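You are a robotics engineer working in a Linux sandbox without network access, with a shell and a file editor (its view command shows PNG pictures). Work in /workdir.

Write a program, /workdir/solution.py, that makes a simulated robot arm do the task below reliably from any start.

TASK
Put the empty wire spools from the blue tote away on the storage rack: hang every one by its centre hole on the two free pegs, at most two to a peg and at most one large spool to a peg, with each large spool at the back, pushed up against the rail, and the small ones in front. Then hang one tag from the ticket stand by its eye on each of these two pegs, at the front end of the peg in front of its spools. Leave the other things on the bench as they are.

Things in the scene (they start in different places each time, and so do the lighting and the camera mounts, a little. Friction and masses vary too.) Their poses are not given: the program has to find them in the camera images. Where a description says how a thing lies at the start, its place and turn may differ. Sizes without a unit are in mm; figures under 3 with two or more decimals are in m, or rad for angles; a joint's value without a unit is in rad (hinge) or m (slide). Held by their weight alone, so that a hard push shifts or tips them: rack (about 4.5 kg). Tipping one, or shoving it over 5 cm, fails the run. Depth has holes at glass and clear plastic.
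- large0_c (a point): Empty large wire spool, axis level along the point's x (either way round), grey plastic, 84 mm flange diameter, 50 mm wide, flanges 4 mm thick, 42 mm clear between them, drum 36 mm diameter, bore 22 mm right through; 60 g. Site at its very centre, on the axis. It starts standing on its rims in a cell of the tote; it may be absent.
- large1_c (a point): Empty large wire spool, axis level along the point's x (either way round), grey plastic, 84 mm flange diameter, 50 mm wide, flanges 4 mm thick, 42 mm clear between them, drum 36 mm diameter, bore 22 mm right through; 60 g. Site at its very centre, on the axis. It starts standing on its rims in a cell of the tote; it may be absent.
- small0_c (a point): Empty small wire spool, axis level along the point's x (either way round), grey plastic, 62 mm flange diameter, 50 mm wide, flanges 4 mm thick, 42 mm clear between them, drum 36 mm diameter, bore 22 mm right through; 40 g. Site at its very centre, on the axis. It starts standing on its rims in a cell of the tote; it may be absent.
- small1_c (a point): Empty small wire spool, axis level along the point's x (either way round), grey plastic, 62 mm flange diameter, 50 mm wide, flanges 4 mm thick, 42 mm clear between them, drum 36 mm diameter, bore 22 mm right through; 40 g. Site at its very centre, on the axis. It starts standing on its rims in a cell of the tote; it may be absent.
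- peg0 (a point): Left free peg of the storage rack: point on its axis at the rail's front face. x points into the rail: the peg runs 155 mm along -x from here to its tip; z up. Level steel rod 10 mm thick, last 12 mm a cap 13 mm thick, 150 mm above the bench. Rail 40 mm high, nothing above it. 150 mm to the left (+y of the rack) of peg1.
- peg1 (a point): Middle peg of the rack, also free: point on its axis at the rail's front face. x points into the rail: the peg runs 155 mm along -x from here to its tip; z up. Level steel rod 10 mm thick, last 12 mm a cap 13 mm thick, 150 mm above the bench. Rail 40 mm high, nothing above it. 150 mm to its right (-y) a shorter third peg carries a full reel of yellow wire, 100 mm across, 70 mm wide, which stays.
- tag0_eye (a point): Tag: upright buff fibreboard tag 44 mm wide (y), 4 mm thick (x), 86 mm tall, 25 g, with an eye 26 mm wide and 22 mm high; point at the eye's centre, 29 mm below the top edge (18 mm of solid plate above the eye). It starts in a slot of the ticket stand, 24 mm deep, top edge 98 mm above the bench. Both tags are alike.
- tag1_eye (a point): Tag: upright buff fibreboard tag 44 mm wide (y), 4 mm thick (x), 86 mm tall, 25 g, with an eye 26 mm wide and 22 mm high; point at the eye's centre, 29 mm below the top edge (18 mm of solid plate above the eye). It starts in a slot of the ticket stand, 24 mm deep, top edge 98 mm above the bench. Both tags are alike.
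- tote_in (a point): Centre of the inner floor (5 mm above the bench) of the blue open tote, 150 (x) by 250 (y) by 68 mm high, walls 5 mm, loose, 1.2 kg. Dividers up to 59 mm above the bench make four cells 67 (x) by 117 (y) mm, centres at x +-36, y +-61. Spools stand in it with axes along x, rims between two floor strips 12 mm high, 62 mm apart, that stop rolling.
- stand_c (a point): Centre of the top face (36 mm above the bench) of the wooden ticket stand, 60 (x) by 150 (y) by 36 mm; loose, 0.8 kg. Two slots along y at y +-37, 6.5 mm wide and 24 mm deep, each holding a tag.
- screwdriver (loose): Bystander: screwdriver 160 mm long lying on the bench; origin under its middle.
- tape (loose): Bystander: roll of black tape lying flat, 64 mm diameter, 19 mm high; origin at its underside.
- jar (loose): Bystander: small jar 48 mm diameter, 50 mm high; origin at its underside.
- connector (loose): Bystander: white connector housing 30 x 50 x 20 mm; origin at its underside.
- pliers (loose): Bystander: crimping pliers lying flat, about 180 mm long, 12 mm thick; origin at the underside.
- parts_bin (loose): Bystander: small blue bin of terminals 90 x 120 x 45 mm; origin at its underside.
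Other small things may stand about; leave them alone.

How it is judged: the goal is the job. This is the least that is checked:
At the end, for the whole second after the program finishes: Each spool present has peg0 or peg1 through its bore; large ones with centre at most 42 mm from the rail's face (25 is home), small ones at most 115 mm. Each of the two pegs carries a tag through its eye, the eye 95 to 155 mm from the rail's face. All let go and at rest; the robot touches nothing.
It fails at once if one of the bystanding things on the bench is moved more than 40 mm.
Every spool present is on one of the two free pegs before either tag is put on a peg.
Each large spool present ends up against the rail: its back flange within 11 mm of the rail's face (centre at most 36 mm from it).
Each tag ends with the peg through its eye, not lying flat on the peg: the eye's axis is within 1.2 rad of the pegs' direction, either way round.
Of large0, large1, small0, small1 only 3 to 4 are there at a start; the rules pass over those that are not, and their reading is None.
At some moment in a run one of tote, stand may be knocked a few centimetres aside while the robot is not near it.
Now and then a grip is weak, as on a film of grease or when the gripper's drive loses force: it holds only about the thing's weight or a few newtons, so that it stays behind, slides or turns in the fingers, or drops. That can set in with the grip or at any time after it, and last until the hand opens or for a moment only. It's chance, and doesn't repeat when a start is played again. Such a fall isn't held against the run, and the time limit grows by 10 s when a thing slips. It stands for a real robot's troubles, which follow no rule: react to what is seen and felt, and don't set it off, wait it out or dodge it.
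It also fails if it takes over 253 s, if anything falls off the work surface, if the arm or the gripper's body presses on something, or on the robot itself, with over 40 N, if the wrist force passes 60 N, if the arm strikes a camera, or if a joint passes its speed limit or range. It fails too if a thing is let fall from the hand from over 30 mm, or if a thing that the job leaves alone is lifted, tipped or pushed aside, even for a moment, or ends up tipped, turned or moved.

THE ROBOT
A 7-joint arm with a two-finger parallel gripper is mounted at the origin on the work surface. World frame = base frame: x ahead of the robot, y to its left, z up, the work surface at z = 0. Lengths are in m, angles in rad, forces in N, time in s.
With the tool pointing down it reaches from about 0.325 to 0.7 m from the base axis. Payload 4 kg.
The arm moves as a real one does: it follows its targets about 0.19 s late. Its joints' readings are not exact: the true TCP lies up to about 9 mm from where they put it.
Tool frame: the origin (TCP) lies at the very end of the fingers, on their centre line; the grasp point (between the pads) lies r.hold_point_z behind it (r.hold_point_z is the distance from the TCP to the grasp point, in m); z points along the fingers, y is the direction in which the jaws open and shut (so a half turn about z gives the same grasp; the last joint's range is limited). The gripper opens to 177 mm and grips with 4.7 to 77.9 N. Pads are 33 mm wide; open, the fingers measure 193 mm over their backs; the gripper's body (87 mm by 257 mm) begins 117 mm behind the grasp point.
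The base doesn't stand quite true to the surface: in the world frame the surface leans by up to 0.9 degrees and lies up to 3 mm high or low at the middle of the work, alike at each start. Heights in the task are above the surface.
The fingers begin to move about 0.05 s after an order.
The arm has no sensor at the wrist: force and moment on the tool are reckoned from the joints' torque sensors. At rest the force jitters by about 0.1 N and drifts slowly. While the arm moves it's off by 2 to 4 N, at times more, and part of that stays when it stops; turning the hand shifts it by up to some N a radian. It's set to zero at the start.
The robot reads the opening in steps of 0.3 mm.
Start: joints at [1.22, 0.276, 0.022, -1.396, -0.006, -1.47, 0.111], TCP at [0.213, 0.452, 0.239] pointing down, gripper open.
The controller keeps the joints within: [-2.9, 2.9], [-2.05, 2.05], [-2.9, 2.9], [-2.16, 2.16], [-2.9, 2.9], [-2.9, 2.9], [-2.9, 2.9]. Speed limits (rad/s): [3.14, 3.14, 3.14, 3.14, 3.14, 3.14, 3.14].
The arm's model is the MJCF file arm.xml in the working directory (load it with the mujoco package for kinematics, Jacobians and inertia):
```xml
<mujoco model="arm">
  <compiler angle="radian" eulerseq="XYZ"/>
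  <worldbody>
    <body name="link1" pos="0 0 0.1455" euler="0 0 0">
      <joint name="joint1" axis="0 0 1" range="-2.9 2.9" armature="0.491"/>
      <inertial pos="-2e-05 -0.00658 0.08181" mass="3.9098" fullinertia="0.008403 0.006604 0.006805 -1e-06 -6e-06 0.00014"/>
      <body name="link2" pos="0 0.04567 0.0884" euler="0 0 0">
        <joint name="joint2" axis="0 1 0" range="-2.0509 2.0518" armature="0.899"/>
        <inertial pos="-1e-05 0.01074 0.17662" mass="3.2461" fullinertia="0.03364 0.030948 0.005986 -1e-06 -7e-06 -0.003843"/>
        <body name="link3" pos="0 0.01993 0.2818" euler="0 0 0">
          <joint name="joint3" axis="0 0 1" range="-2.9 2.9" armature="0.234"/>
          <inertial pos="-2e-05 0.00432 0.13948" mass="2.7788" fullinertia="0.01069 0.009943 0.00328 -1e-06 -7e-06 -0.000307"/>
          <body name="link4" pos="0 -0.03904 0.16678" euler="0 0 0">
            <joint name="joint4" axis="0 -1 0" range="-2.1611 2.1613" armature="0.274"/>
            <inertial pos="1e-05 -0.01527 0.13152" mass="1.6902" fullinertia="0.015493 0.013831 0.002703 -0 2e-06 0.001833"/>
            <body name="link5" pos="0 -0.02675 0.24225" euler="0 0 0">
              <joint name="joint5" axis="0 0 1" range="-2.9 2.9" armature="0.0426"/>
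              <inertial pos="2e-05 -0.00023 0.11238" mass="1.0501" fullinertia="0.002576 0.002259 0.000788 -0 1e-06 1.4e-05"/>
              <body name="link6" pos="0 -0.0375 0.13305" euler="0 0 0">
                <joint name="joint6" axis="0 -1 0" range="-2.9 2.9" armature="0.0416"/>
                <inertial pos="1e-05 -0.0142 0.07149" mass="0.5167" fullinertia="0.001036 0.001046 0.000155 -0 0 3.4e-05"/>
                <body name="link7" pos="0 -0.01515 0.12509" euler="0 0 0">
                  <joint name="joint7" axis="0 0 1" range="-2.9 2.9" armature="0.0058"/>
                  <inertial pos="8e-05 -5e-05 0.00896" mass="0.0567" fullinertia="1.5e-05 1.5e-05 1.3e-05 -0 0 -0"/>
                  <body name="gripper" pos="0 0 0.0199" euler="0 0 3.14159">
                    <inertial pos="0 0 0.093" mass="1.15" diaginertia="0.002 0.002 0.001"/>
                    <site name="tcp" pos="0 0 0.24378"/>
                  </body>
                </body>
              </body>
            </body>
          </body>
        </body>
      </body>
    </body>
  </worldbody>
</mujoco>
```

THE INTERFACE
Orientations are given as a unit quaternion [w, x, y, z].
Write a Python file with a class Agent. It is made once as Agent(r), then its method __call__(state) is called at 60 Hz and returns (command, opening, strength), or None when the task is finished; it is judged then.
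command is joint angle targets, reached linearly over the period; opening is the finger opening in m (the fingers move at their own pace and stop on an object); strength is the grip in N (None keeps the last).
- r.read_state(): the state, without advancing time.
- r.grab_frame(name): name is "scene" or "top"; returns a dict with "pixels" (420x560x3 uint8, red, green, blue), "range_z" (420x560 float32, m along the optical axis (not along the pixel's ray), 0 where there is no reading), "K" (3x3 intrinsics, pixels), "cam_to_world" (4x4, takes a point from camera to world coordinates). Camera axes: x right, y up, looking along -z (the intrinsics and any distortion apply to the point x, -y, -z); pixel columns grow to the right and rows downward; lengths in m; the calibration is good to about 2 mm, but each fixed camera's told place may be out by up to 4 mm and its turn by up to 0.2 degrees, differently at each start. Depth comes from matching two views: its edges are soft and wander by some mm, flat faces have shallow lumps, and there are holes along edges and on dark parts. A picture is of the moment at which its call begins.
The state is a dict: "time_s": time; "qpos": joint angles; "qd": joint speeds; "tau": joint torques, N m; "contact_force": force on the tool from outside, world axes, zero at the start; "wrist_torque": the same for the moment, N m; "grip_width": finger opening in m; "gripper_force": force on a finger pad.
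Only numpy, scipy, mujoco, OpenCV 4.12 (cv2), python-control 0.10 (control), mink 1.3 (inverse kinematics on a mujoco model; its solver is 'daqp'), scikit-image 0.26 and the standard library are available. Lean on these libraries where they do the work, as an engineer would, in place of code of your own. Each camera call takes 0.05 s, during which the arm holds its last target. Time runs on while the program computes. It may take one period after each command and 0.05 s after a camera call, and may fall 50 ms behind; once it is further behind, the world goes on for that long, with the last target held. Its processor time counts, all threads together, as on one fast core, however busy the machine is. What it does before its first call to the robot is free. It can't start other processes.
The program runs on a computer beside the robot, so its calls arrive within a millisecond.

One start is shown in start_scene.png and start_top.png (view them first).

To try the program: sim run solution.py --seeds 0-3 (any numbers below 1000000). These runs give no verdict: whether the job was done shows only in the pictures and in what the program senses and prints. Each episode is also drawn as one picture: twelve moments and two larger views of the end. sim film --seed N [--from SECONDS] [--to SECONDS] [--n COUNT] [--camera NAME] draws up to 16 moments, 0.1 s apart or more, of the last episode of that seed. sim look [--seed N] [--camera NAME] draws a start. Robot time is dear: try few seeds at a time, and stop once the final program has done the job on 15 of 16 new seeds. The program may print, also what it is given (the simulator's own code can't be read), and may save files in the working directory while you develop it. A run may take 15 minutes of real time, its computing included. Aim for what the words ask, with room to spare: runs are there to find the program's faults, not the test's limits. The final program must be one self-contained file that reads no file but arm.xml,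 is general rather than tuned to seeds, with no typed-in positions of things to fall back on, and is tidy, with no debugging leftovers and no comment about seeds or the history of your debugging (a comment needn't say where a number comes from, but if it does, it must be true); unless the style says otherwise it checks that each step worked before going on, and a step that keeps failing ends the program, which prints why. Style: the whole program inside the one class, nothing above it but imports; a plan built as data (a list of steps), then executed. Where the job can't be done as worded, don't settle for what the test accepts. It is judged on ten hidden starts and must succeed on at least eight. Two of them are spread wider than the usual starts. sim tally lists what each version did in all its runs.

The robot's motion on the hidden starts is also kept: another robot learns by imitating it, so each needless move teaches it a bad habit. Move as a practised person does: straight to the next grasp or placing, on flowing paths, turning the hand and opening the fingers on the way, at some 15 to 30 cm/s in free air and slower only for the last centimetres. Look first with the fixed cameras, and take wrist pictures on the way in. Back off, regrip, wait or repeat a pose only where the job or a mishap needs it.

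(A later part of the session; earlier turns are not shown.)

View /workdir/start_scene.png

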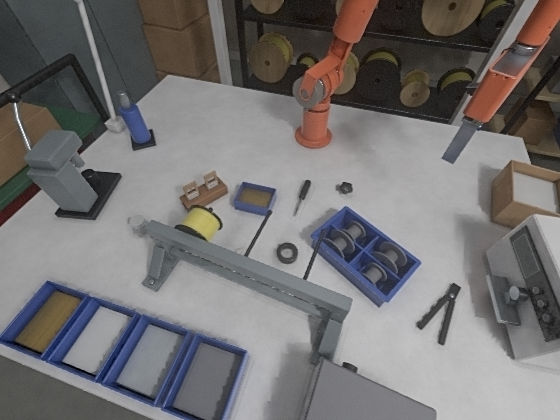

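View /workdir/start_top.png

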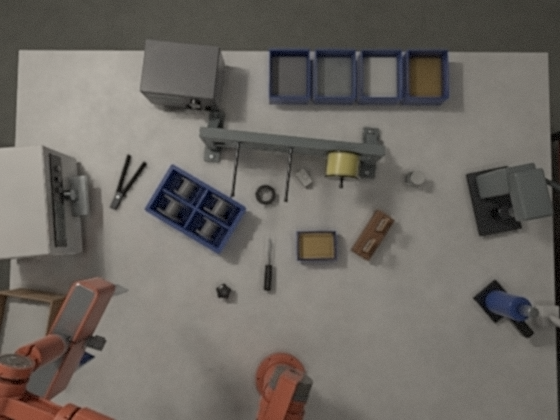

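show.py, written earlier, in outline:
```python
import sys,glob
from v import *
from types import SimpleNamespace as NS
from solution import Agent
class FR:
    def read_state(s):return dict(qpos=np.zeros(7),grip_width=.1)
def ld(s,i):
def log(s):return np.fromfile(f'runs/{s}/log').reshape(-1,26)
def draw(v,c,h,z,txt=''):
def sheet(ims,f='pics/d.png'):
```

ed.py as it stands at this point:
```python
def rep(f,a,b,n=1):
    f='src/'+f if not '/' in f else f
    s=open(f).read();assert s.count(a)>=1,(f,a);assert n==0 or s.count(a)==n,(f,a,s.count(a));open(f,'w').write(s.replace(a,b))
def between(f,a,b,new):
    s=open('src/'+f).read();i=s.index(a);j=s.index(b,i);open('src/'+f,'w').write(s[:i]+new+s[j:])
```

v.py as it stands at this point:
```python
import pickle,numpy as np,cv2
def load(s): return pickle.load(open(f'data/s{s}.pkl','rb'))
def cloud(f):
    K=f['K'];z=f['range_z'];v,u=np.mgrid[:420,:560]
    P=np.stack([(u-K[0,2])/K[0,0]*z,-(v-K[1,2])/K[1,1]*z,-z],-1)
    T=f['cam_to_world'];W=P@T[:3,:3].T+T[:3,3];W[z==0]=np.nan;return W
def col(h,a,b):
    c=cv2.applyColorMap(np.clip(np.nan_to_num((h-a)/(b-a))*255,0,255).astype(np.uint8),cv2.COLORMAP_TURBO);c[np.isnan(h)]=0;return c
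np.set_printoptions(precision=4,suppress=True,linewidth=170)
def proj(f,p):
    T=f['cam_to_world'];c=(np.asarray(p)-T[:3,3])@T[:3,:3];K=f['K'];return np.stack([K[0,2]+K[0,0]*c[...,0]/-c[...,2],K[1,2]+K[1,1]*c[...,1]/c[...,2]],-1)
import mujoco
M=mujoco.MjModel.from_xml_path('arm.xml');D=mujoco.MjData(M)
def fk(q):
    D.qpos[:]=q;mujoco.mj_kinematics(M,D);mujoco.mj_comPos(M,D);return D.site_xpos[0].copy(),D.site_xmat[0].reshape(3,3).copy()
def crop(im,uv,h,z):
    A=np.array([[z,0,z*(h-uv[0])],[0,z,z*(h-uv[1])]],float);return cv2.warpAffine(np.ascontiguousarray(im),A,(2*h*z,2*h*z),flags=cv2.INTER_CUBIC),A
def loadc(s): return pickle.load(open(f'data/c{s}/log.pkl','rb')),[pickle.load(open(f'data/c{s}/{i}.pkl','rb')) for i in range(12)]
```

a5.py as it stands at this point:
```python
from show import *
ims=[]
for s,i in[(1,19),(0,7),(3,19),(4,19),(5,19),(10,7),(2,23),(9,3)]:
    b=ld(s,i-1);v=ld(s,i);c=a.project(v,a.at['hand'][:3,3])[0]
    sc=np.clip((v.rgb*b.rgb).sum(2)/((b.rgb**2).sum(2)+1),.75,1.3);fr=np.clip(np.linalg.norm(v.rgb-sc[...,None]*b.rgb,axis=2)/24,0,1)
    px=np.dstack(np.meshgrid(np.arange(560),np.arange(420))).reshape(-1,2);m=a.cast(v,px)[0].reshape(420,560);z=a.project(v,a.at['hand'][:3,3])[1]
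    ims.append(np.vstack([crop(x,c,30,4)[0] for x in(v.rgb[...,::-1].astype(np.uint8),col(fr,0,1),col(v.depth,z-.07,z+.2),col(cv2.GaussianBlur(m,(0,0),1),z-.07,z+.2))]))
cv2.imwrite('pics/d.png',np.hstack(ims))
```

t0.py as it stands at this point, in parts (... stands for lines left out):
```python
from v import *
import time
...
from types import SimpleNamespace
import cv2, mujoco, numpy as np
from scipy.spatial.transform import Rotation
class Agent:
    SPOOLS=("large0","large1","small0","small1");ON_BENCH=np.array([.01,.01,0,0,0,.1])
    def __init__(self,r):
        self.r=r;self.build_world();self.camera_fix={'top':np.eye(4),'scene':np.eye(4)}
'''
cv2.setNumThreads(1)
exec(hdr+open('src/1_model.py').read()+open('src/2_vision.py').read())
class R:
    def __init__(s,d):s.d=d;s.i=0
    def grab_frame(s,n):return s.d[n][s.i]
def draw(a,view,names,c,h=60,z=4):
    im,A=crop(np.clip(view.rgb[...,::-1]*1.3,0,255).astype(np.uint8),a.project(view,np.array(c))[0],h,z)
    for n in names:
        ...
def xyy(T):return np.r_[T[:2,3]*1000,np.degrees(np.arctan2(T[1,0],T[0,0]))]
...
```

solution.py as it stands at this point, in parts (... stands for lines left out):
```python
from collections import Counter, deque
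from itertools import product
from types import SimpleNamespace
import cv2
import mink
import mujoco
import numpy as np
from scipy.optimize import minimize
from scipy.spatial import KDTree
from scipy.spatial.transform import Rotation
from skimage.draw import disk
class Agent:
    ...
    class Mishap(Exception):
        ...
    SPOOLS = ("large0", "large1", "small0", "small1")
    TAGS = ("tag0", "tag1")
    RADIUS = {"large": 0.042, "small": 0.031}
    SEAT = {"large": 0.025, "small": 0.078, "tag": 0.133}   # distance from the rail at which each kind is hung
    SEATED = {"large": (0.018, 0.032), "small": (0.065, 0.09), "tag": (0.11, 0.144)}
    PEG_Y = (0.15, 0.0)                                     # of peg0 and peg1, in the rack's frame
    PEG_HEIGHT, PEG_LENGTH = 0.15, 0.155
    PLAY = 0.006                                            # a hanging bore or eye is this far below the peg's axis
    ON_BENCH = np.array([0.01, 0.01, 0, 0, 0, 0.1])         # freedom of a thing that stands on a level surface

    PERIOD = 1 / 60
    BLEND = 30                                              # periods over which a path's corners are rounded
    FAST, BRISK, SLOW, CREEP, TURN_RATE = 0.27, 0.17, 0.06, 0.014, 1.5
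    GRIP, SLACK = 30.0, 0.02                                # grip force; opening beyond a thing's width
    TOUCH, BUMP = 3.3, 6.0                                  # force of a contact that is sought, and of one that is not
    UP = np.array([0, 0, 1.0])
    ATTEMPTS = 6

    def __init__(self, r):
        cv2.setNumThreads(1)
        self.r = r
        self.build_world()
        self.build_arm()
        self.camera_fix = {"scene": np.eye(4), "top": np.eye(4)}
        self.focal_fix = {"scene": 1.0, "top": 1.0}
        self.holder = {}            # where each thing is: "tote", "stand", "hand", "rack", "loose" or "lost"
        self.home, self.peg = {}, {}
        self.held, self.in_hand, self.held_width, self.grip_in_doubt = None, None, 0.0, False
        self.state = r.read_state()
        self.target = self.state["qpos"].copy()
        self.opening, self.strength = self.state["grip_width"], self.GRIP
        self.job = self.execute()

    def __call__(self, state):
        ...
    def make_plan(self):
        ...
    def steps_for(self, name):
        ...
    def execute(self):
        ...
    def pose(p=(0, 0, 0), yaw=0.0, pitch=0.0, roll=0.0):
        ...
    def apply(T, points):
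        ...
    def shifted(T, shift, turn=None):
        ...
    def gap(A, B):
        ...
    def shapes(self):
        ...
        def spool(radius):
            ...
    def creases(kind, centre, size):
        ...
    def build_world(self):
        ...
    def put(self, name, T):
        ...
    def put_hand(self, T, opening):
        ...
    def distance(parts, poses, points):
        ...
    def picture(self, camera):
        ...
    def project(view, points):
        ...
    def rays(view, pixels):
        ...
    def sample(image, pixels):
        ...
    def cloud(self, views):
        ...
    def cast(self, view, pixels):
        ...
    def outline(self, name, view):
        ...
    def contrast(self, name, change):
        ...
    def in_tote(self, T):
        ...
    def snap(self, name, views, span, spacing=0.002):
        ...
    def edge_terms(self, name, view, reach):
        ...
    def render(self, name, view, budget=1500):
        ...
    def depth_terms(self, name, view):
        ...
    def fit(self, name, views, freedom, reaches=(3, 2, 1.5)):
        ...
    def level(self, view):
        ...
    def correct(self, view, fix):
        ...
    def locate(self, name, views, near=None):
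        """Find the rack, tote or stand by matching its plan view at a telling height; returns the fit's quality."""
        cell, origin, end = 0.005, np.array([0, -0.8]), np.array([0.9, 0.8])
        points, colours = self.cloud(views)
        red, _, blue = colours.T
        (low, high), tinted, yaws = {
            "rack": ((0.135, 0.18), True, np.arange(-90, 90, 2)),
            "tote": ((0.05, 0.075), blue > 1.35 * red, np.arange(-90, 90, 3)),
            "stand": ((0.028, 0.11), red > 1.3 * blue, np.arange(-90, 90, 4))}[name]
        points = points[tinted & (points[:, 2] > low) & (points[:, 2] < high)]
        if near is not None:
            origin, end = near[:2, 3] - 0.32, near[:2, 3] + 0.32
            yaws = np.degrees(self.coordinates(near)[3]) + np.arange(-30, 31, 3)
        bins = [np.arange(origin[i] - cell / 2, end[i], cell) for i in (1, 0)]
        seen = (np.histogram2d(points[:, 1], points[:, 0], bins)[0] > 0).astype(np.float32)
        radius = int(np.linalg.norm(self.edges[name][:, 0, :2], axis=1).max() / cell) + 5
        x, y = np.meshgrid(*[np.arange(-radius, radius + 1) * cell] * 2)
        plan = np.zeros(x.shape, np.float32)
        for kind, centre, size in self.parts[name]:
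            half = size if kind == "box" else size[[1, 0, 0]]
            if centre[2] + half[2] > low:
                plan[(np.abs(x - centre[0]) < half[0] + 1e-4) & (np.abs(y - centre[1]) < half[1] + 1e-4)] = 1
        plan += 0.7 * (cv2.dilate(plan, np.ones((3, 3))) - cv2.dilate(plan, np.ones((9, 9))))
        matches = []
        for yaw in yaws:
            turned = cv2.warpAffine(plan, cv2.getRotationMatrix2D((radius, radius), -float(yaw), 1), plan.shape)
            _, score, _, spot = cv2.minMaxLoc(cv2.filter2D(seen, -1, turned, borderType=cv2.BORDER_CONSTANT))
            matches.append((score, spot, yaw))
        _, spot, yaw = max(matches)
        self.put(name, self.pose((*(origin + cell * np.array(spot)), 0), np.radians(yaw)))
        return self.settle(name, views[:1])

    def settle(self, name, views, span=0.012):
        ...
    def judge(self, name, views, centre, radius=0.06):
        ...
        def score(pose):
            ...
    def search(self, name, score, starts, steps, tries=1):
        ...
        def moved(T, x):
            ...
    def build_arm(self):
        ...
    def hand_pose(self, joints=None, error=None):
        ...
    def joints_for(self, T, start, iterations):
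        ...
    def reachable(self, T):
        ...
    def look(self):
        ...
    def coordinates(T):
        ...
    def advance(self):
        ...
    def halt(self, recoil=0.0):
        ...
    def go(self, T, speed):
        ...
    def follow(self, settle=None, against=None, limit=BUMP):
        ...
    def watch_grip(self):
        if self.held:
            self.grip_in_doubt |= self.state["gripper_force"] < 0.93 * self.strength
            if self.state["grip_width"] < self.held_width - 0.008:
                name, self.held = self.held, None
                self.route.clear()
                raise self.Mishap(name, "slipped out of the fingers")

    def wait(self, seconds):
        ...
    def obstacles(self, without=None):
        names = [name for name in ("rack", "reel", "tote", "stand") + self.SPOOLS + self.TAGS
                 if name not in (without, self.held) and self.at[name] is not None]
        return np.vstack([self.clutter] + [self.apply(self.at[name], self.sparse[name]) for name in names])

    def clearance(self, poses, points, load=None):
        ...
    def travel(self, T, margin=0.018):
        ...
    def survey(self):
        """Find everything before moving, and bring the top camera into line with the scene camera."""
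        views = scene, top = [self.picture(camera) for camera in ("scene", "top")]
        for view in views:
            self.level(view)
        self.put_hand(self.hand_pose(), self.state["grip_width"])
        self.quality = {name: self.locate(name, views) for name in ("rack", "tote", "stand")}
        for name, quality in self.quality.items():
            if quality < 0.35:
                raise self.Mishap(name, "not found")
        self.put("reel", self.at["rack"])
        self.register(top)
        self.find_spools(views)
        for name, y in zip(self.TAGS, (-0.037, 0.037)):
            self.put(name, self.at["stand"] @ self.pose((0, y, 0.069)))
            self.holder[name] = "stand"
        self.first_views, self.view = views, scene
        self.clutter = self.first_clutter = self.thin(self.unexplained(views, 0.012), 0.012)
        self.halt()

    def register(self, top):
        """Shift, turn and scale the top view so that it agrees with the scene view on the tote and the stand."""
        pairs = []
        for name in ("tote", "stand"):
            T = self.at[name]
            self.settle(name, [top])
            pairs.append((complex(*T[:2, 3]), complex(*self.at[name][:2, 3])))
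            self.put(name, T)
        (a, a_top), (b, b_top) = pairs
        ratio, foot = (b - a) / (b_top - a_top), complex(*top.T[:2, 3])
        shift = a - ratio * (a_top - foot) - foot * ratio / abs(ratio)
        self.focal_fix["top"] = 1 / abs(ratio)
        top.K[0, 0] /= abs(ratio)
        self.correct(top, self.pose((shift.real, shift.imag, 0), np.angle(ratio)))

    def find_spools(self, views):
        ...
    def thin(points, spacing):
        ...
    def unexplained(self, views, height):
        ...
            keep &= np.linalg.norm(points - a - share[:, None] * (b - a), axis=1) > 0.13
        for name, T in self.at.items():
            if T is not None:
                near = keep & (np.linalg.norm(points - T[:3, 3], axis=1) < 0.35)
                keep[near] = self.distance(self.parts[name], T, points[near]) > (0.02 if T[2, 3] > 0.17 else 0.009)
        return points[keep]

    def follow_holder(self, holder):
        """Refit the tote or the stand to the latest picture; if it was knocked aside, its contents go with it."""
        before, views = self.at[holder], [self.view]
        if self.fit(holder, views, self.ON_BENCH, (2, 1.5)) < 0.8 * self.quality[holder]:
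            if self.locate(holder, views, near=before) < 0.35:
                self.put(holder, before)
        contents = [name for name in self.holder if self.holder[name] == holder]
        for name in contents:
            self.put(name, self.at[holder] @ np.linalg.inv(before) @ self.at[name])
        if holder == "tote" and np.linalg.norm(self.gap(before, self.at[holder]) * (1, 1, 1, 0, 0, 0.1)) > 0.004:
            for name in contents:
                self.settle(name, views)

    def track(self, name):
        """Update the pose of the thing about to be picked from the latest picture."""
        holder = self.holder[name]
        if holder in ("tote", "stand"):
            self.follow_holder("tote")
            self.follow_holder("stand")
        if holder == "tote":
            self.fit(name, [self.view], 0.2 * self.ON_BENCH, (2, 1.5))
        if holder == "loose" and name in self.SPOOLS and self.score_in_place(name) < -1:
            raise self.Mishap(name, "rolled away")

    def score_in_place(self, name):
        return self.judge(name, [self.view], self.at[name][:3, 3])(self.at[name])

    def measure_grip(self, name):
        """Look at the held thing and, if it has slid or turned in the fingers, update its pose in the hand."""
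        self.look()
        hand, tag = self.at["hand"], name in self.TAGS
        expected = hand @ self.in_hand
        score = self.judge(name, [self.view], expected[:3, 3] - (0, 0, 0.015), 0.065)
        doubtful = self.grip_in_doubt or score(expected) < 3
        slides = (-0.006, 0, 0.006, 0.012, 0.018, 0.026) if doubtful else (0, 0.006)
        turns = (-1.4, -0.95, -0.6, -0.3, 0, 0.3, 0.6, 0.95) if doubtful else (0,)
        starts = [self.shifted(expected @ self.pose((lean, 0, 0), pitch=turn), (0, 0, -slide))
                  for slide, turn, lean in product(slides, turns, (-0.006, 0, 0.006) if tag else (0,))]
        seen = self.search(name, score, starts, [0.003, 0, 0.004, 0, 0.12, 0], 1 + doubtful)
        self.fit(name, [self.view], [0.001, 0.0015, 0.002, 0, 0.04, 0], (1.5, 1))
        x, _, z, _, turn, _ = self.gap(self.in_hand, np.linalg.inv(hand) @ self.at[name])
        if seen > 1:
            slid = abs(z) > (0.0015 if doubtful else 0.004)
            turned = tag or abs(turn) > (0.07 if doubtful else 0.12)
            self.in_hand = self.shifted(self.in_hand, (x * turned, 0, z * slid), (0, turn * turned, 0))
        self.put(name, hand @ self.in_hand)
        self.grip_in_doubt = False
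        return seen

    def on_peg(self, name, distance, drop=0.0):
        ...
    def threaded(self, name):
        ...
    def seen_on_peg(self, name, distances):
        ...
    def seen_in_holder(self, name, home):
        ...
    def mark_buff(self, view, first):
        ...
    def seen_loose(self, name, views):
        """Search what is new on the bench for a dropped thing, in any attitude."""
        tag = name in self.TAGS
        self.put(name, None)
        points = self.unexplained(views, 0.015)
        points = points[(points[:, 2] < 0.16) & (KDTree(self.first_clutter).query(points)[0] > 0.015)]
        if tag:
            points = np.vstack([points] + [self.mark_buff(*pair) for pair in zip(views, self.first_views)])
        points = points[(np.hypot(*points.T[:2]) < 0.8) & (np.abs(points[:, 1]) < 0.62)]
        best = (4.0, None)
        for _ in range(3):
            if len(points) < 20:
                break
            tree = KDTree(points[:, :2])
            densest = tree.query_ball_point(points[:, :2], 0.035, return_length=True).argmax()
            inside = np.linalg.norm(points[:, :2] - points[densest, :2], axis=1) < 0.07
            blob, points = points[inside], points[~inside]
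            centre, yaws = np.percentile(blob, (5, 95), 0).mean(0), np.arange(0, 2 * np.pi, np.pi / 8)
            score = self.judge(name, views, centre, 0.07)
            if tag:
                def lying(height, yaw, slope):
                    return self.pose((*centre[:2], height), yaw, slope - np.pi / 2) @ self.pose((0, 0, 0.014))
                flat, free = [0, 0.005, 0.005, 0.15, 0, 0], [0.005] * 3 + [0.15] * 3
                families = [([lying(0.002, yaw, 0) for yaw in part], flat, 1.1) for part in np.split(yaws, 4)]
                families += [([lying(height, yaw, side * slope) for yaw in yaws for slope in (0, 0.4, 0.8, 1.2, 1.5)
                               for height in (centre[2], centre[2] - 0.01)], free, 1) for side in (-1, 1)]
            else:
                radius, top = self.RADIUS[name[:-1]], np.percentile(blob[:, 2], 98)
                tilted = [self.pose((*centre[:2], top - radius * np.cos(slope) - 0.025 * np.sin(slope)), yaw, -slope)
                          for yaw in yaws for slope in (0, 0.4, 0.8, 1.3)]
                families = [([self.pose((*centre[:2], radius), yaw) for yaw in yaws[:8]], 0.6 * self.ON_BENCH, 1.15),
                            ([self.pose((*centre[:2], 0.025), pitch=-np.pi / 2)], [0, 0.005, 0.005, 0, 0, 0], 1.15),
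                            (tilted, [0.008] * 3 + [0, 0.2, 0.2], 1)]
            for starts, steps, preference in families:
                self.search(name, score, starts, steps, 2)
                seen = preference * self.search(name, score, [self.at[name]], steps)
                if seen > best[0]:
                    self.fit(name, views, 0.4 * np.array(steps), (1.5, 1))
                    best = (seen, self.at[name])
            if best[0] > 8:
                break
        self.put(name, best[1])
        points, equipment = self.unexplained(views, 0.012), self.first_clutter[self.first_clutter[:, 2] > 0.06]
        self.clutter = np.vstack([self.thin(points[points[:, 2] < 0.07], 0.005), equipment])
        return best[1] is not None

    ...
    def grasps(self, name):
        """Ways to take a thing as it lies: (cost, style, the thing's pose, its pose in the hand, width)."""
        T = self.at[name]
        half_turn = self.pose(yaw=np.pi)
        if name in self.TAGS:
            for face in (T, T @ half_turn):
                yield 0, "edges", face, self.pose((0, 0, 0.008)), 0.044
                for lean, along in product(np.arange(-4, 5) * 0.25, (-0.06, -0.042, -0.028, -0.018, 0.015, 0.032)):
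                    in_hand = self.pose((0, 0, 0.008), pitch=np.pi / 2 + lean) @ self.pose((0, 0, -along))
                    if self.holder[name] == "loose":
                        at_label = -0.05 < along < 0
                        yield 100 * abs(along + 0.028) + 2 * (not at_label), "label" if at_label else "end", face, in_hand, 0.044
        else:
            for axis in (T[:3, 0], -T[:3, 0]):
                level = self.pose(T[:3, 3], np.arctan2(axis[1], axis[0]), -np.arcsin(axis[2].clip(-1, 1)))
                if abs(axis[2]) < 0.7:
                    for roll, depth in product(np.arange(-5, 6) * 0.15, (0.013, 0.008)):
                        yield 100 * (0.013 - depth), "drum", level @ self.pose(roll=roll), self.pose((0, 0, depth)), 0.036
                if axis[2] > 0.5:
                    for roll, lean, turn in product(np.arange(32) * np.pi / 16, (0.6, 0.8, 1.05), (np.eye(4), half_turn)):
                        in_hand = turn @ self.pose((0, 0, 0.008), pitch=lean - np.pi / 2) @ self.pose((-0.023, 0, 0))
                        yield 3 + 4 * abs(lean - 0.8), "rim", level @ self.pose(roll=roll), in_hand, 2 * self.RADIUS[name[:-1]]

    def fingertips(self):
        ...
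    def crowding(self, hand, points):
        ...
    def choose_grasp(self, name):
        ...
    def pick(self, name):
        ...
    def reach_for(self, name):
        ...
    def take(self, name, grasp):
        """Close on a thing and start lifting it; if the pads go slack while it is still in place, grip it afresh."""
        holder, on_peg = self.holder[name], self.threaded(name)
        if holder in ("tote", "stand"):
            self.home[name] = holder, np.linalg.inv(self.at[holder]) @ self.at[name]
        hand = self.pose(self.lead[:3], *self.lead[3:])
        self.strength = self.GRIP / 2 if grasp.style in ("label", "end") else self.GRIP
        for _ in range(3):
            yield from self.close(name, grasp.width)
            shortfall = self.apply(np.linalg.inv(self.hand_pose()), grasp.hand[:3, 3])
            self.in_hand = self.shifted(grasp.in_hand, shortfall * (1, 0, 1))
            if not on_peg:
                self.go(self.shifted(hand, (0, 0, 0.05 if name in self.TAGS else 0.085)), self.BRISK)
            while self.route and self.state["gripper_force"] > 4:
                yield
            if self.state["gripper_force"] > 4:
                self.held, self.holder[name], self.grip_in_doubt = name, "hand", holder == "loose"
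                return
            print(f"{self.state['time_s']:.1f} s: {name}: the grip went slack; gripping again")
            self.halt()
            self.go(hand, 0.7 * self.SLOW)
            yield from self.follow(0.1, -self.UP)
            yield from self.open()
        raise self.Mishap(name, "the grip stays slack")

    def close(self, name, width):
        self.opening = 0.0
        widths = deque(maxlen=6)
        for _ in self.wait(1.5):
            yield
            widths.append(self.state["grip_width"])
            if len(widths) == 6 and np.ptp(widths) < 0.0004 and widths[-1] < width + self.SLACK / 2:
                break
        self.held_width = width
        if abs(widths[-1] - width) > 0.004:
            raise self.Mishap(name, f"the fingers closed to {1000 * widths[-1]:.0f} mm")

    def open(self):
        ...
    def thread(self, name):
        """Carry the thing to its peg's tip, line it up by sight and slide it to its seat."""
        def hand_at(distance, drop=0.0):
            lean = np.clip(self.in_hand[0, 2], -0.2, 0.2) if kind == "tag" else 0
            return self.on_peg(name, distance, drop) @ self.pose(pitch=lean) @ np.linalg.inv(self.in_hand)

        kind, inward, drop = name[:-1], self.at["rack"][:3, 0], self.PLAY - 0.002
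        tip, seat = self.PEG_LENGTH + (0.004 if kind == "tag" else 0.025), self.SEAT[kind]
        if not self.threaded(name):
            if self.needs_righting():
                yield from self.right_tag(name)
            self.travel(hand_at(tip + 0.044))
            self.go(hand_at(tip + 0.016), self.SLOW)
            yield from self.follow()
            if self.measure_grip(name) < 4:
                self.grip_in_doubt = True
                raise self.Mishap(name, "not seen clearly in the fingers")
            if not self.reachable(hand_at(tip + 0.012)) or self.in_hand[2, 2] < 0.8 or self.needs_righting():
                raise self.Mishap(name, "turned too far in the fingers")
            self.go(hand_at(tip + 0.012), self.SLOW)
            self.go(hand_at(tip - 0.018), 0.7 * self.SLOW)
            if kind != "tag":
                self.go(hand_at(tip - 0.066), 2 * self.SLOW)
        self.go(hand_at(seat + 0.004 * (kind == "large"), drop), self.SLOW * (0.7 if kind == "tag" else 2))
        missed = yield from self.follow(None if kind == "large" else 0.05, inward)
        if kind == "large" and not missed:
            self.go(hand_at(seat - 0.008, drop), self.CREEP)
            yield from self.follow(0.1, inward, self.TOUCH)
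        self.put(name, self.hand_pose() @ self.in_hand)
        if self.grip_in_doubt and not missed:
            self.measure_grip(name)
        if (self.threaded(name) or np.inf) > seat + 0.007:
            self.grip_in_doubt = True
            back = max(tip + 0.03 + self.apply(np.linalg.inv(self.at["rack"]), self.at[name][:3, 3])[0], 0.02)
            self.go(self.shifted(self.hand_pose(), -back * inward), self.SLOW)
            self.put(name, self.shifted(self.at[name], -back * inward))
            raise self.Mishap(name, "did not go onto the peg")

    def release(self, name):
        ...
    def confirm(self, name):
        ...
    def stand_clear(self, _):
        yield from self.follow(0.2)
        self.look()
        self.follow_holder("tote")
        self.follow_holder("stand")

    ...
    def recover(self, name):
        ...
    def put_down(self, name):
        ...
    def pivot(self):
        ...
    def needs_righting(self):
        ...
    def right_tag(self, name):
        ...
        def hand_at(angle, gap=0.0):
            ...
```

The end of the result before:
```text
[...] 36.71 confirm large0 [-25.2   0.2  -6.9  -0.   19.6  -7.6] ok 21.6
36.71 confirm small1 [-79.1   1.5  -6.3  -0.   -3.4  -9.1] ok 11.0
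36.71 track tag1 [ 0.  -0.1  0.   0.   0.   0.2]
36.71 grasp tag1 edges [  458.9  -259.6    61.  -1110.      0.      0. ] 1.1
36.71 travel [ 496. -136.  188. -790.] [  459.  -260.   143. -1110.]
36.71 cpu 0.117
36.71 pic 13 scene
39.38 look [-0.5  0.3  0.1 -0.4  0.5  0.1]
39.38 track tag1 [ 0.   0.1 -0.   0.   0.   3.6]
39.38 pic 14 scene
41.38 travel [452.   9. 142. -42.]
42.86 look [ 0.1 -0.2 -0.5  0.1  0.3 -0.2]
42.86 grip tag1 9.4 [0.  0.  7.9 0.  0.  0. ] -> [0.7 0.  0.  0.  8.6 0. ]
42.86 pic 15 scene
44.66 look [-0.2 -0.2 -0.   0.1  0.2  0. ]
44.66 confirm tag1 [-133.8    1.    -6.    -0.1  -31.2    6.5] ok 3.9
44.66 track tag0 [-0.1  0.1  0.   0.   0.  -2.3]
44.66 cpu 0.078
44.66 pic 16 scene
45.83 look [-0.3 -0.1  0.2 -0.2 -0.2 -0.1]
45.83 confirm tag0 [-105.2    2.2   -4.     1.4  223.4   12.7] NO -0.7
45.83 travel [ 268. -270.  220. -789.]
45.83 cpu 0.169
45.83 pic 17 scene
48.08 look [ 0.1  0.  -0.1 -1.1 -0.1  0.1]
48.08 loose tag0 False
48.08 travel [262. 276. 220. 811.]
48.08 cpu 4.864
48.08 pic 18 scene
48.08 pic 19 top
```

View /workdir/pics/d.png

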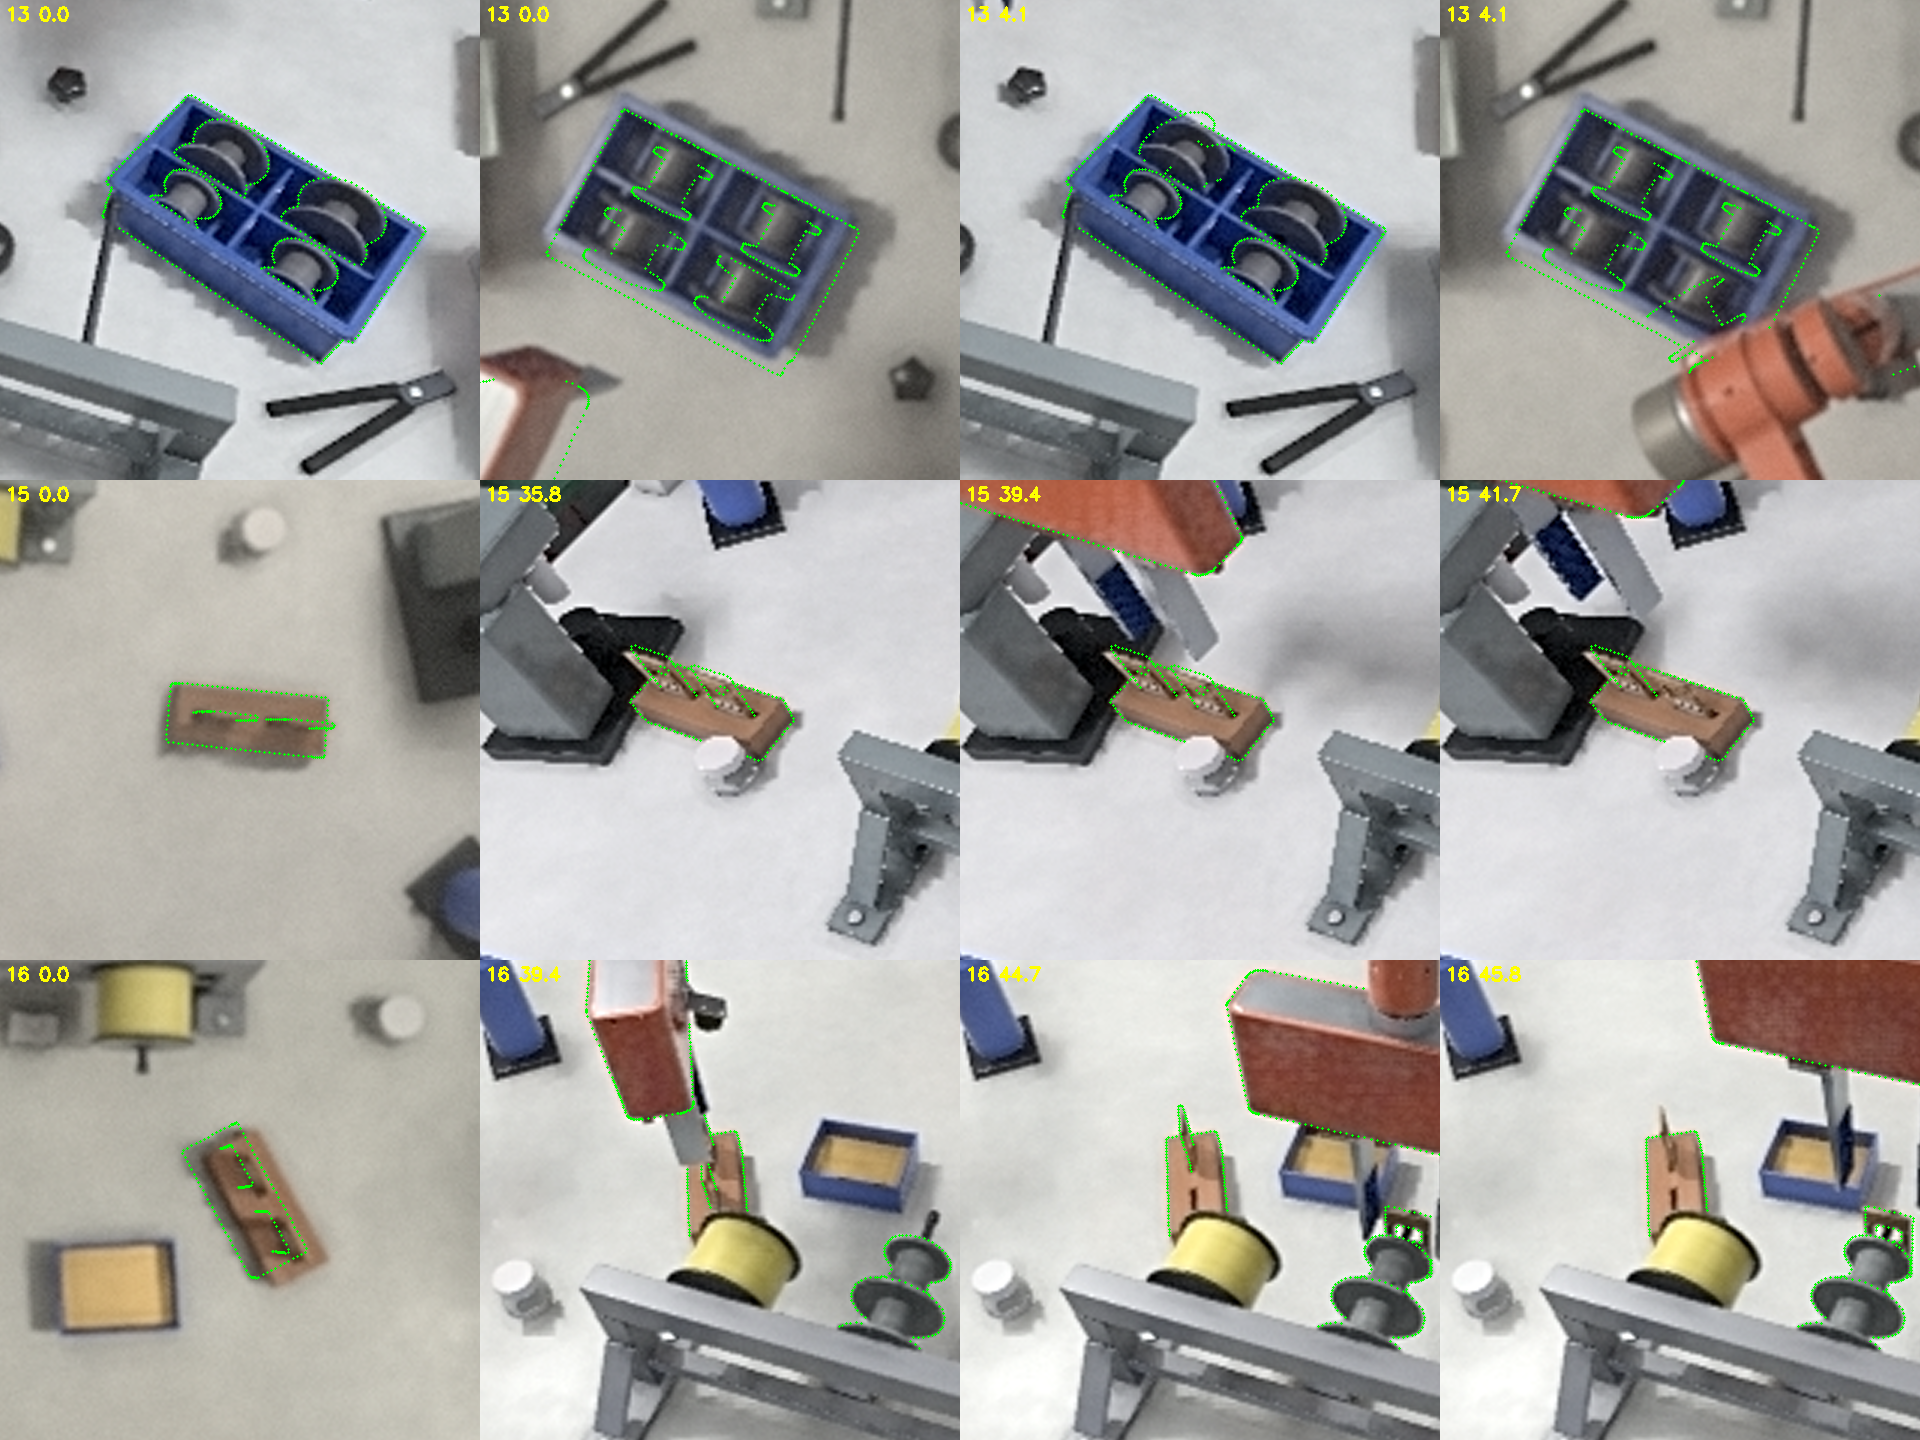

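```bash
cd /workdir; python - <<'E'
from show import *
L=log(15);i,j=np.searchsorted(L[:,0],(39.2,40.8));print(np.c_[L[:,0],L[:,1:7]*1000,L[:,7:10],L[:,10]*1000,L[:,11]][i:j:4].round(1));print(L[j,12:19])
import matplotlib.pyplot as plt
fig,ax=plt.subplots(1,3,figsize=(20,8))
for i in(0,1):
    v=ld(15,i);v.points=None;P=a.cloud([v])[0][v.firm];P=P[(P[:,1]<-.4)&(P[:,1]>-.9)&(P[:,2]>.015)&(P[:,0]>.0)];ax[0].plot(P[:,1],P[:,0],'.',ms=2);P=P[P[:,0]>.4];ax[1].plot(P[:,1],P[:,2],'.',ms=2)
for x in ax[:2]:x.set_aspect(1);x.grid()
v=ld(15,14);ax[2].imshow(v.rgb[:280,:280].astype(np.uint8));plt.tight_layout();plt.savefig('pics/d.png',dpi=90)
E
for s in $(seq 0 23); do grep track runs/$s/txt | sed 's/\[/[ /' | awk -v s=$s '{if($5*$5+$6*$6>16)print s,$0}'; done
```

View /workdir/pics/d.png

```text
[[  39.2  543.  -442.3  153.4  -95.9   -2.9   -2.6    0.9   -2.4    2.5   63.9    0. ]
 [  39.3  545.3 -451.9  148.   -95.7   -2.5   -2.4    1.3   -2.7    1.7   63.9    0. ]
 [  39.3  547.1 -458.   143.   -95.6   -2.3   -2.4   -0.1   -2.5    1.3   63.9    0. ]
 [  39.4  546.3 -461.9  135.4  -96.2    1.8   -2.5   -0.3   -1.9    1.4   63.9    0. ]
 [  39.5  547.8 -462.7  132.   -96.     0.7   -2.3    0.9   -1.4    1.6   63.9    0. ]
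 [  39.6  549.6 -463.9  129.4  -96.1   -2.2   -3.6    0.8   -1.     1.6   63.9    0. ]
 [  39.6  550.8 -464.5  126.1  -96.1   -3.7   -3.9    0.8   -1.5    1.3   63.9    0. ]
 [  39.7  551.  -464.4  121.7  -96.1   -2.9   -2.8    0.    -2.     1.    63.9    0. ]
 [  39.8  551.  -464.2  117.2  -96.1   -1.9   -1.8    0.6   -2.     1.5   63.9    0. ]
 [  39.8  551.  -464.1  113.   -96.    -1.3   -1.2    0.8   -1.9    1.3   63.9    0. ]
 [  39.9  551.  -464.   109.   -96.1   -0.9   -0.8    0.    -1.9    2.4   63.9    0. ]
 [  40.   551.  -463.9  105.   -96.    -0.6   -0.5    0.3   -1.4    2.3   63.9    0. ]
 [  40.   551.  -463.9  100.8  -96.    -0.5   -0.4    0.3   -2.1    1.8   63.9    0. ]
 [  40.1  551.1 -463.7   96.4  -95.7   -0.3   -0.3    1.    -2.5    2.1   63.9    0. ]
 [  40.2  551.2 -463.5   91.7  -95.4   -0.2   -0.2    0.9   -2.5    1.7   63.9    0. ]
 [  40.2  552.5 -465.6   90.1 -102.5   -3.5   -8.     0.7   -0.8   14.9   63.9    0. ]
 [  40.3  552.9 -466.9   89.5 -105.5   -4.3  -13.7   -0.6   -0.5   18.7   61.7    0. ]
 [  40.4  552.9 -466.8   89.9 -105.    -4.   -12.     2.2   -1.4    9.5   57.5    0. ]
 [  40.4  551.4 -466.2   90.6  -97.8   -1.1   -7.9    0.5   -3.6    4.7   56.4    0. ]
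 [  40.5  549.5 -464.6   91.5  -99.7    4.2   -3.2   -0.7   -3.6   -0.5   56.1    0. ]
 [  40.6  548.9 -462.7   94.2  -98.3    8.1   -0.3   -0.3   -2.3    1.1   56.1    0. ]
 [  40.6  550.1 -462.7   97.4  -97.5    6.7   -0.3    0.1   -2.     0.5   56.1    0. ]
 [  40.7  551.  -463.   102.   -97.3    4.7   -0.7    1.2   -2.5    0.6   56.1    0. ]
 [  40.8  551.3 -463.2  108.3  -96.6    3.3   -0.7    1.1   -2.5    1.    56.1    0. ]]
[-0.6159  0.868   0.0021 -0.7731 -0.004  -1.4948 -0.524 ]
7 29.37 track small0 [ -54.8 -27.2   0.    0.    0.   34.6]
8 39.85 track tag1 [   20.7   86.1    0.     0.     0.  -183.4]
9 41.01 track tag1 [ -106.3   81.6    0.     0.     0.     2.7]
10 20.22 track large1 [ 34.9 -8.2  0.   0.   0.   8.4]
10 29.87 track small0 [  -4.    6.1   0.    0.    0.  -39.7]
10 32.18 track small0 [  4.  -6.1  0.   0.   0.  48.2]
12 18.97 track large0 [ 83.3 13.2  0.   0.   0.  -1.2]
14 45.59 track tag0 [ -73.9  69.7   0.    0.    0.  -12.8]
15 35.79 track tag1 [ 129.2 -70.5   0.    0.    0.   -7.5]
17 40.15 track tag0 [ -125.9   12.1    0.     0.     0.    21.2]
18 11.86 track small0 [ -22.8 -31.2   0.    0.    0.   -8.7]
```

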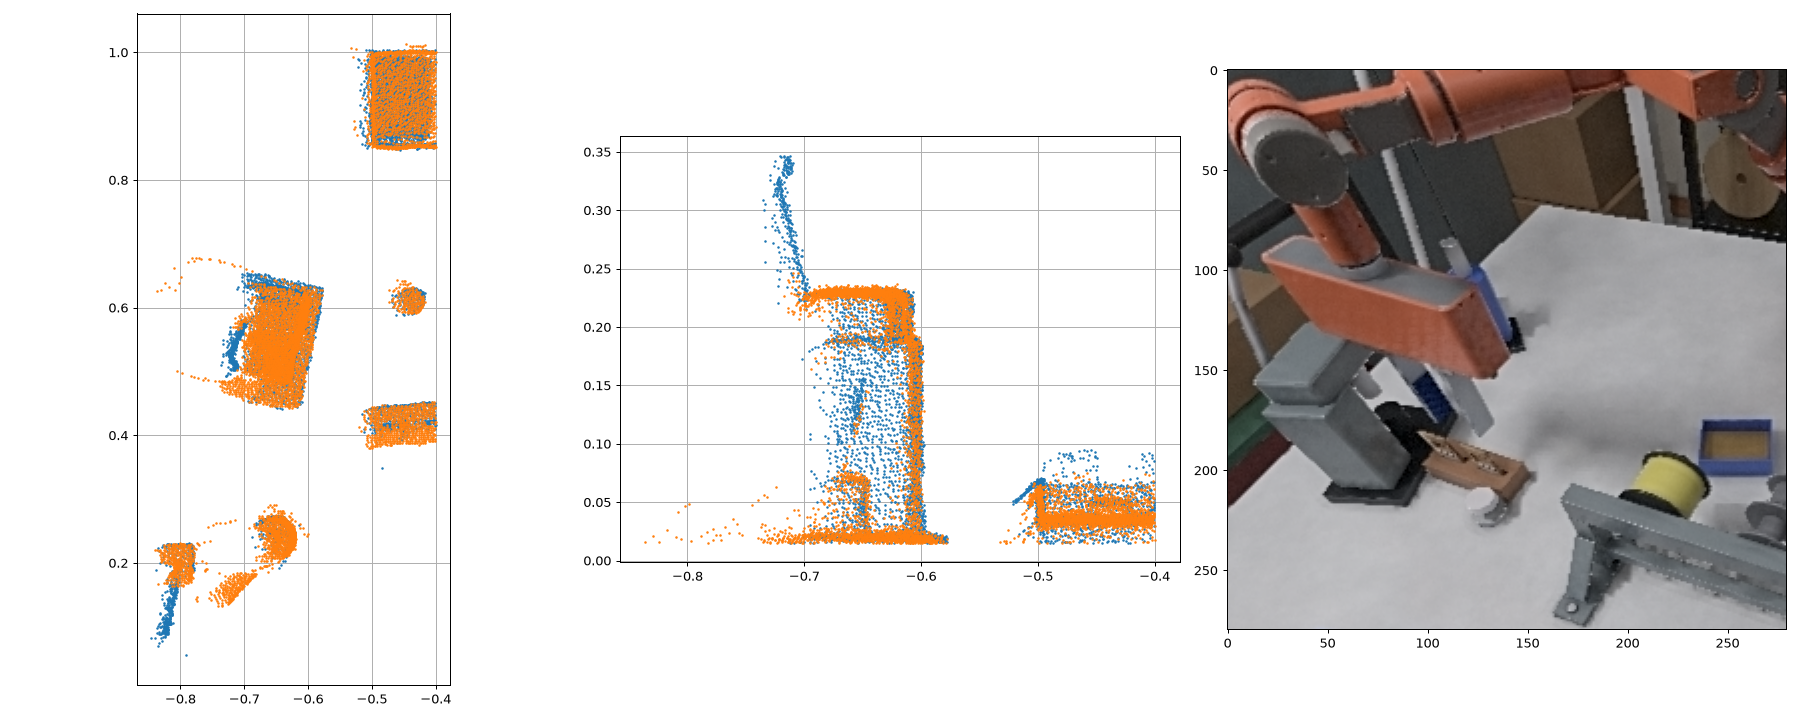

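```bash
cd /workdir; python - <<'E'
from ed import *
f='4_task.py'
rep(f,"self.settle(name, [top])","self.locate(name, [top], near=T)")
rep(f,'''        self.clutter = self.first_clutter = self.thin(self.unexplained(views, 0.012), 0.012)
''','''        self.first_clutter = self.thin(self.unexplained(views, 0.012), 0.012)
        self.equipment = self.boxed_in(self.first_clutter)
        apart = np.ones(len(self.first_clutter), bool)
        for name in ("tote", "stand"):
            column = [("box", (0, 0, 0), self.edges[name][:, 0].max(0) + (0, 0, 0.07))]
            apart &= self.distance(column, self.at[name], self.first_clutter) > 0.015
        self.clutter = self.first_clutter[apart]
''')
rep(f,'''    def follow_holder(''','''    def boxed_in(self, points):
        """Points on an upright box around each tall piece of equipment, for the hand to stay out of."""
        cells = np.round((points[:, :2] + 1) / 0.015).astype(int)
        plan = np.zeros((135, 135), np.uint8)
        plan[tuple(cells.T)] = 1
        labels = cv2.connectedComponents(plan)[1][tuple(cells.T)]
        boxes = [np.zeros((0, 3))]
        for label in np.unique(labels):
            piece = points[labels == label]
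            height = np.percentile(piece[:, 2], 93)
            if len(piece) > 50 and height > 0.18:
                corners = cv2.boxPoints(cv2.minAreaRect(piece[:, :2].astype(np.float32)))
                rim = np.linspace(corners, np.roll(corners, 1, 0), 40).reshape(-1, 2)
                boxes += [np.c_[rim, np.full(len(rim), z)] for z in np.arange(height, 0.1, -0.02)]
        return self.thin(np.vstack(boxes), 0.015)

    def follow_holder(''')
between(f,"        before, views = self.at[holder], [self.view]","    def track(",'''        before, views = self.at[holder], [self.view]
        self.snap(holder, views, (0.032, 0.032, 0), 0.004)
        quality = self.fit(holder, views, self.ON_BENCH, (2, 1.5))
        if quality < 0.8 * self.quality[holder]:
            views = views + [self.picture("top")]
            quality = self.locate(holder, views, near=before)
        if quality < 0.35 or np.linalg.norm(self.gap(before, self.at[holder]) * (1, 1, 1, 0, 0, 0.1)) < 0.003:
            self.put(holder, before)
            return
        contents = [name for name in self.holder if self.holder[name] == holder]
        for name in contents:
            self.put(name, self.at[holder] @ np.linalg.inv(before) @ self.at[name])
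        if holder == "tote":
            for name in contents:
                self.settle(name, views)

''')
rep(f,'''            self.follow_holder("tote")
            self.follow_holder("stand")
''','''            self.follow_holder(holder)
            self.home[name] = holder, np.linalg.inv(self.at[holder]) @ self.at[name]
''')
between(f,"        points, equipment =","        return best[1] is not None","        self.clutter = self.thin(self.unexplained(views, 0.012), 0.006)\n")
rep('3_motion.py',"[self.clutter] + [self.apply(self.at[name], self.sparse[name]) for name in names])","[self.clutter, self.equipment]\n                         + [self.apply(self.at[name], self.sparse[name]) for name in names])")
between(f,"        starts = [self.shifted(expected @","        x, _, z, _, turn",'''        starts = [self.shifted(expected, hand[:3, :3] @ (lean, 0, -slide), turn * hand[:3, 1])
                  for slide, turn, lean in product(slides, turns, (-0.006, 0, 0.006) if tag else (0,))]
        axes = [1, 0, 2, 4, 3, 5] if self.by_faces() else range(6)
        seen = self.search(name, score, starts, np.take([0.003, 0, 0.004, 0, 0.12, 0], axes), 1 + doubtful)
        self.fit(name, [self.view], np.take([0.001, 0.0015, 0.002, 0, 0.04, 0], axes), (1.5, 1))
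''')
rep(f,"else 0.004)","else 0.005)")
rep(f,"    def measure_grip(",'''    def by_faces(self):
        """Whether the held thing is pinched along its own axis, in which case the hand hides much of it."""
        return abs(self.in_hand[1, 0]) > 0.5

    def measure_grip(''')
rep('2_vision.py',"        return self.settle(name, views[:1])","        return self.settle(name, views[:1] if near is None else views)")
f='5_act.py'
rep(f,'''        if holder in ("tote", "stand"):
            self.home[name] = holder, np.linalg.inv(self.at[holder]) @ self.at[name]
''','')
rep(f,'''(0, 0, 0.008)), 0.044
''','''(0, 0, 0.008)), 0.044
                yield 3, "edges", face, self.pose((0, 0, -0.008)), 0.044
                yield 7, "faces", face, self.pose((0, 0, -0.014), np.pi / 2), 0.004
''')
rep(f,"self.measure_grip(name) < 4:","self.measure_grip(name) < (-1 if self.by_faces() else 3):")
rep('3_motion.py',"< self.held_width - 0.008:","< max(self.held_width - 0.008, 0.0012):")
rep(f,"if abs(widths[-1] - width) > 0.004:","if not max(width - 0.004, 0.0012) < widths[-1] < width + 0.004:")
rep(f,'''            lean = np.clip(self.in_hand[0, 2], -0.2, 0.2) if kind == "tag" else 0
            return self.on_peg(name, distance, drop) @ self.pose(pitch=lean) @''','''            lean = np.clip(-self.in_hand[2, 0], -0.2, 0.2) if kind == "tag" else 0
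            aim = self.AIMS[self.misses[name] % len(self.AIMS)]
            return self.on_peg(name, distance, drop) @ self.pose(aim, pitch=lean) @''')
rep(f,"            self.grip_in_doubt = True\n            back =","            self.grip_in_doubt = True\n            self.misses[name] += 1\n            back =")
rep('0_head.py',"self.home, self.peg = {}, {}","self.home, self.peg, self.misses = {}, {}, Counter()")
rep('0_head.py',"    ATTEMPTS = 6\n","    ATTEMPTS = 6\n    AIMS = 0.003 * np.array([(0, 0, 0), (0, 0, 0), (0, 0, -1), (0, 0, 1), (0, 1, 0), (0, -1, 0)])   # after each miss\n")
E
cat src/*.py > solution.py; python -m pyflakes solution.py
cat > a10.py <<'E'
from v import *
import time
from solution import Agent
class R:
    def __init__(s,d):s.d=d
    def read_state(s):return s.d['st']
    def grab_frame(s,n):return s.d[n][0]
for s in range(24):
    if s<12:d=load(s)
    else:
        d={}
        for i in(0,1):
            v=pickle.load(open(f'runs/{s}/{i:02d}.pkl','rb'));K=v['K'].copy();K[0,0]=K[1,1];d['st']=v['st'];d[v['camera']]=[dict(pixels=v['rgb'],range_z=np.nan_to_num(v['depth']),K=K,cam_to_world=v['T']@np.diag([1,-1,-1,1.]))]
    a=Agent(R(d));t=time.time();a.survey();t=time.time()-t;top=a.first_views[1];o=[]
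    for n in a.SPOOLS:
        if n in a.holder:T=a.at[n];a.settle(n,[top]);T2=a.at[n];a.settle(n,[a.view]);o.append(np.linalg.norm(a.gap(T2,a.at[n])[:3])*1000)
    E=a.equipment;print(s,'%.4f'%a.focal_fix['top'],np.round(list(a.quality.values()),2),np.round(o,1),len(a.clutter),len(E),E[E[:,1]>0].min(0)[1].round(3),E[E[:,1]>0].max(0)[2].round(3),E[E[:,1]<0].max(0)[1:].round(3),round(t,2))
E
python a10.py
```

```text
0 0.9967 [0.74 0.99 0.91] [0.9 0.3 1.1 0.5] 6197 1813 0.006 0.307 [-0.005  0.307] 0.94
1 0.9948 [0.68 0.98 0.96] [1.5 0.7 0.7 0.9] 6522 1722 0.001 0.307 [-0.006  0.311] 0.89
2 0.9955 [0.78 0.99 0.98] [1.1 0.9 0.6 1.1] 6174 1789 0.007 0.308 [-0.001  0.335] 0.87
3 1.0023 [0.62 0.98 0.92] [2.2 2.7 2.8 2.8] 6439 1994 0.007 0.307 [-0.007  0.338] 0.86
4 1.0019 [0.68 0.96 0.96] [0.4 0.9 0.8] 6408 2058 0.007 0.308 [-0.004  0.376] 0.89
5 0.9973 [0.68 0.98 0.95] [0.8 1.4 1.1 1.3] 6229 1727 0.006 0.307 [-0.004  0.307] 0.92
6 1.0008 [0.61 0.91 0.97] [0.8 1.8 2.2] 6209 1746 0.007 0.307 [-0.002  0.322] 0.94
7 1.0008 [0.65 0.99 1.  ] [2.4 0.9 1.6 2.2] 6399 1719 0.007 0.307 [-0.006  0.319] 0.9
8 0.9973 [0.64 0.96 0.99] [0.5 1.7 1.4 1.1] 6127 1965 0.006 0.308 [-0.004  0.367] 0.88
9 0.9966 [0.77 0.98 0.94] [1.  2.2 2.  2.1] 6325 1699 0.005 0.307 [-0.005  0.315] 0.89
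10 1.0009 [0.67 0.79 0.98] [0.3 0.2 0.5 1.2] 6232 1742 0.006 0.307 [-0.     0.307] 0.88
11 0.9948 [0.62 0.97 0.93] [1.1 1.9 1.9 2.1] 6477 2024 0.004 0.308 [-0.007  0.308] 0.9
12 0.9978 [0.58 0.9  0.97] [0.9 0.9 0.9] 6065 1744 0.001 0.307 [-0.006  0.307] 0.88
13 0.9804 [0.7  0.95 0.97] [ 2.1  9.9 11.8 17.9] 7267 2231 0.006 0.306 [-0.003  0.374] 0.88
14 0.9970 [0.7  0.98 1.  ] [0.5 1.  0.6 1. ] 6287 1754 0.007 0.308 [-0.005  0.308] 0.86
15 0.9986 [0.59 0.97 0.92] [1.  0.6 0.9 0.6] 6382 1728 0.007 0.307 [-0.     0.307] 0.94
16 0.9703 [0.61 0.9  0.95] [1.6 5.2 3.1 2.6] 7149 2027 0.001 0.306 [-0.006  0.314] 1.02
17 0.9992 [0.66 0.9  0.96] [1.8 1.8 2.2] 6440 2255 0.007 0.307 [-0.004  0.374] 1.2
18 1.0001 [0.59 0.98 0.98] [1.3 1.1 1.  1. ] 6374 1995 0.006 0.307 [-0.001  0.34 ] 0.91
19 0.9742 [0.76 0.94 0.89] [0.9 3.3 2.6] 7214 1996 0.001 0.308 [-0.007  0.308] 0.9
20 0.9998 [0.66 0.96 0.89] [2.9 1.6 2.  2.8] 6238 1846 0.006 0.307 [-0.005  0.307] 0.87
21 1.0024 [0.78 0.99 0.99] [1.3 2.2 1.2 1.5] 6276 1854 0.006 0.308 [-0.005  0.323] 0.88
22 1.0018 [0.63 1.   0.99] [1.5 1.9 2.3 1.7] 6260 2024 0.0 0.308 [-0.006  0.353] 0.99
23 1.0035 [0.68 0.97 1.  ] [2.3 2.7 2.9 2.9] 6253 1951 0.007 0.306 [-0.002  0.338] 0.93
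```

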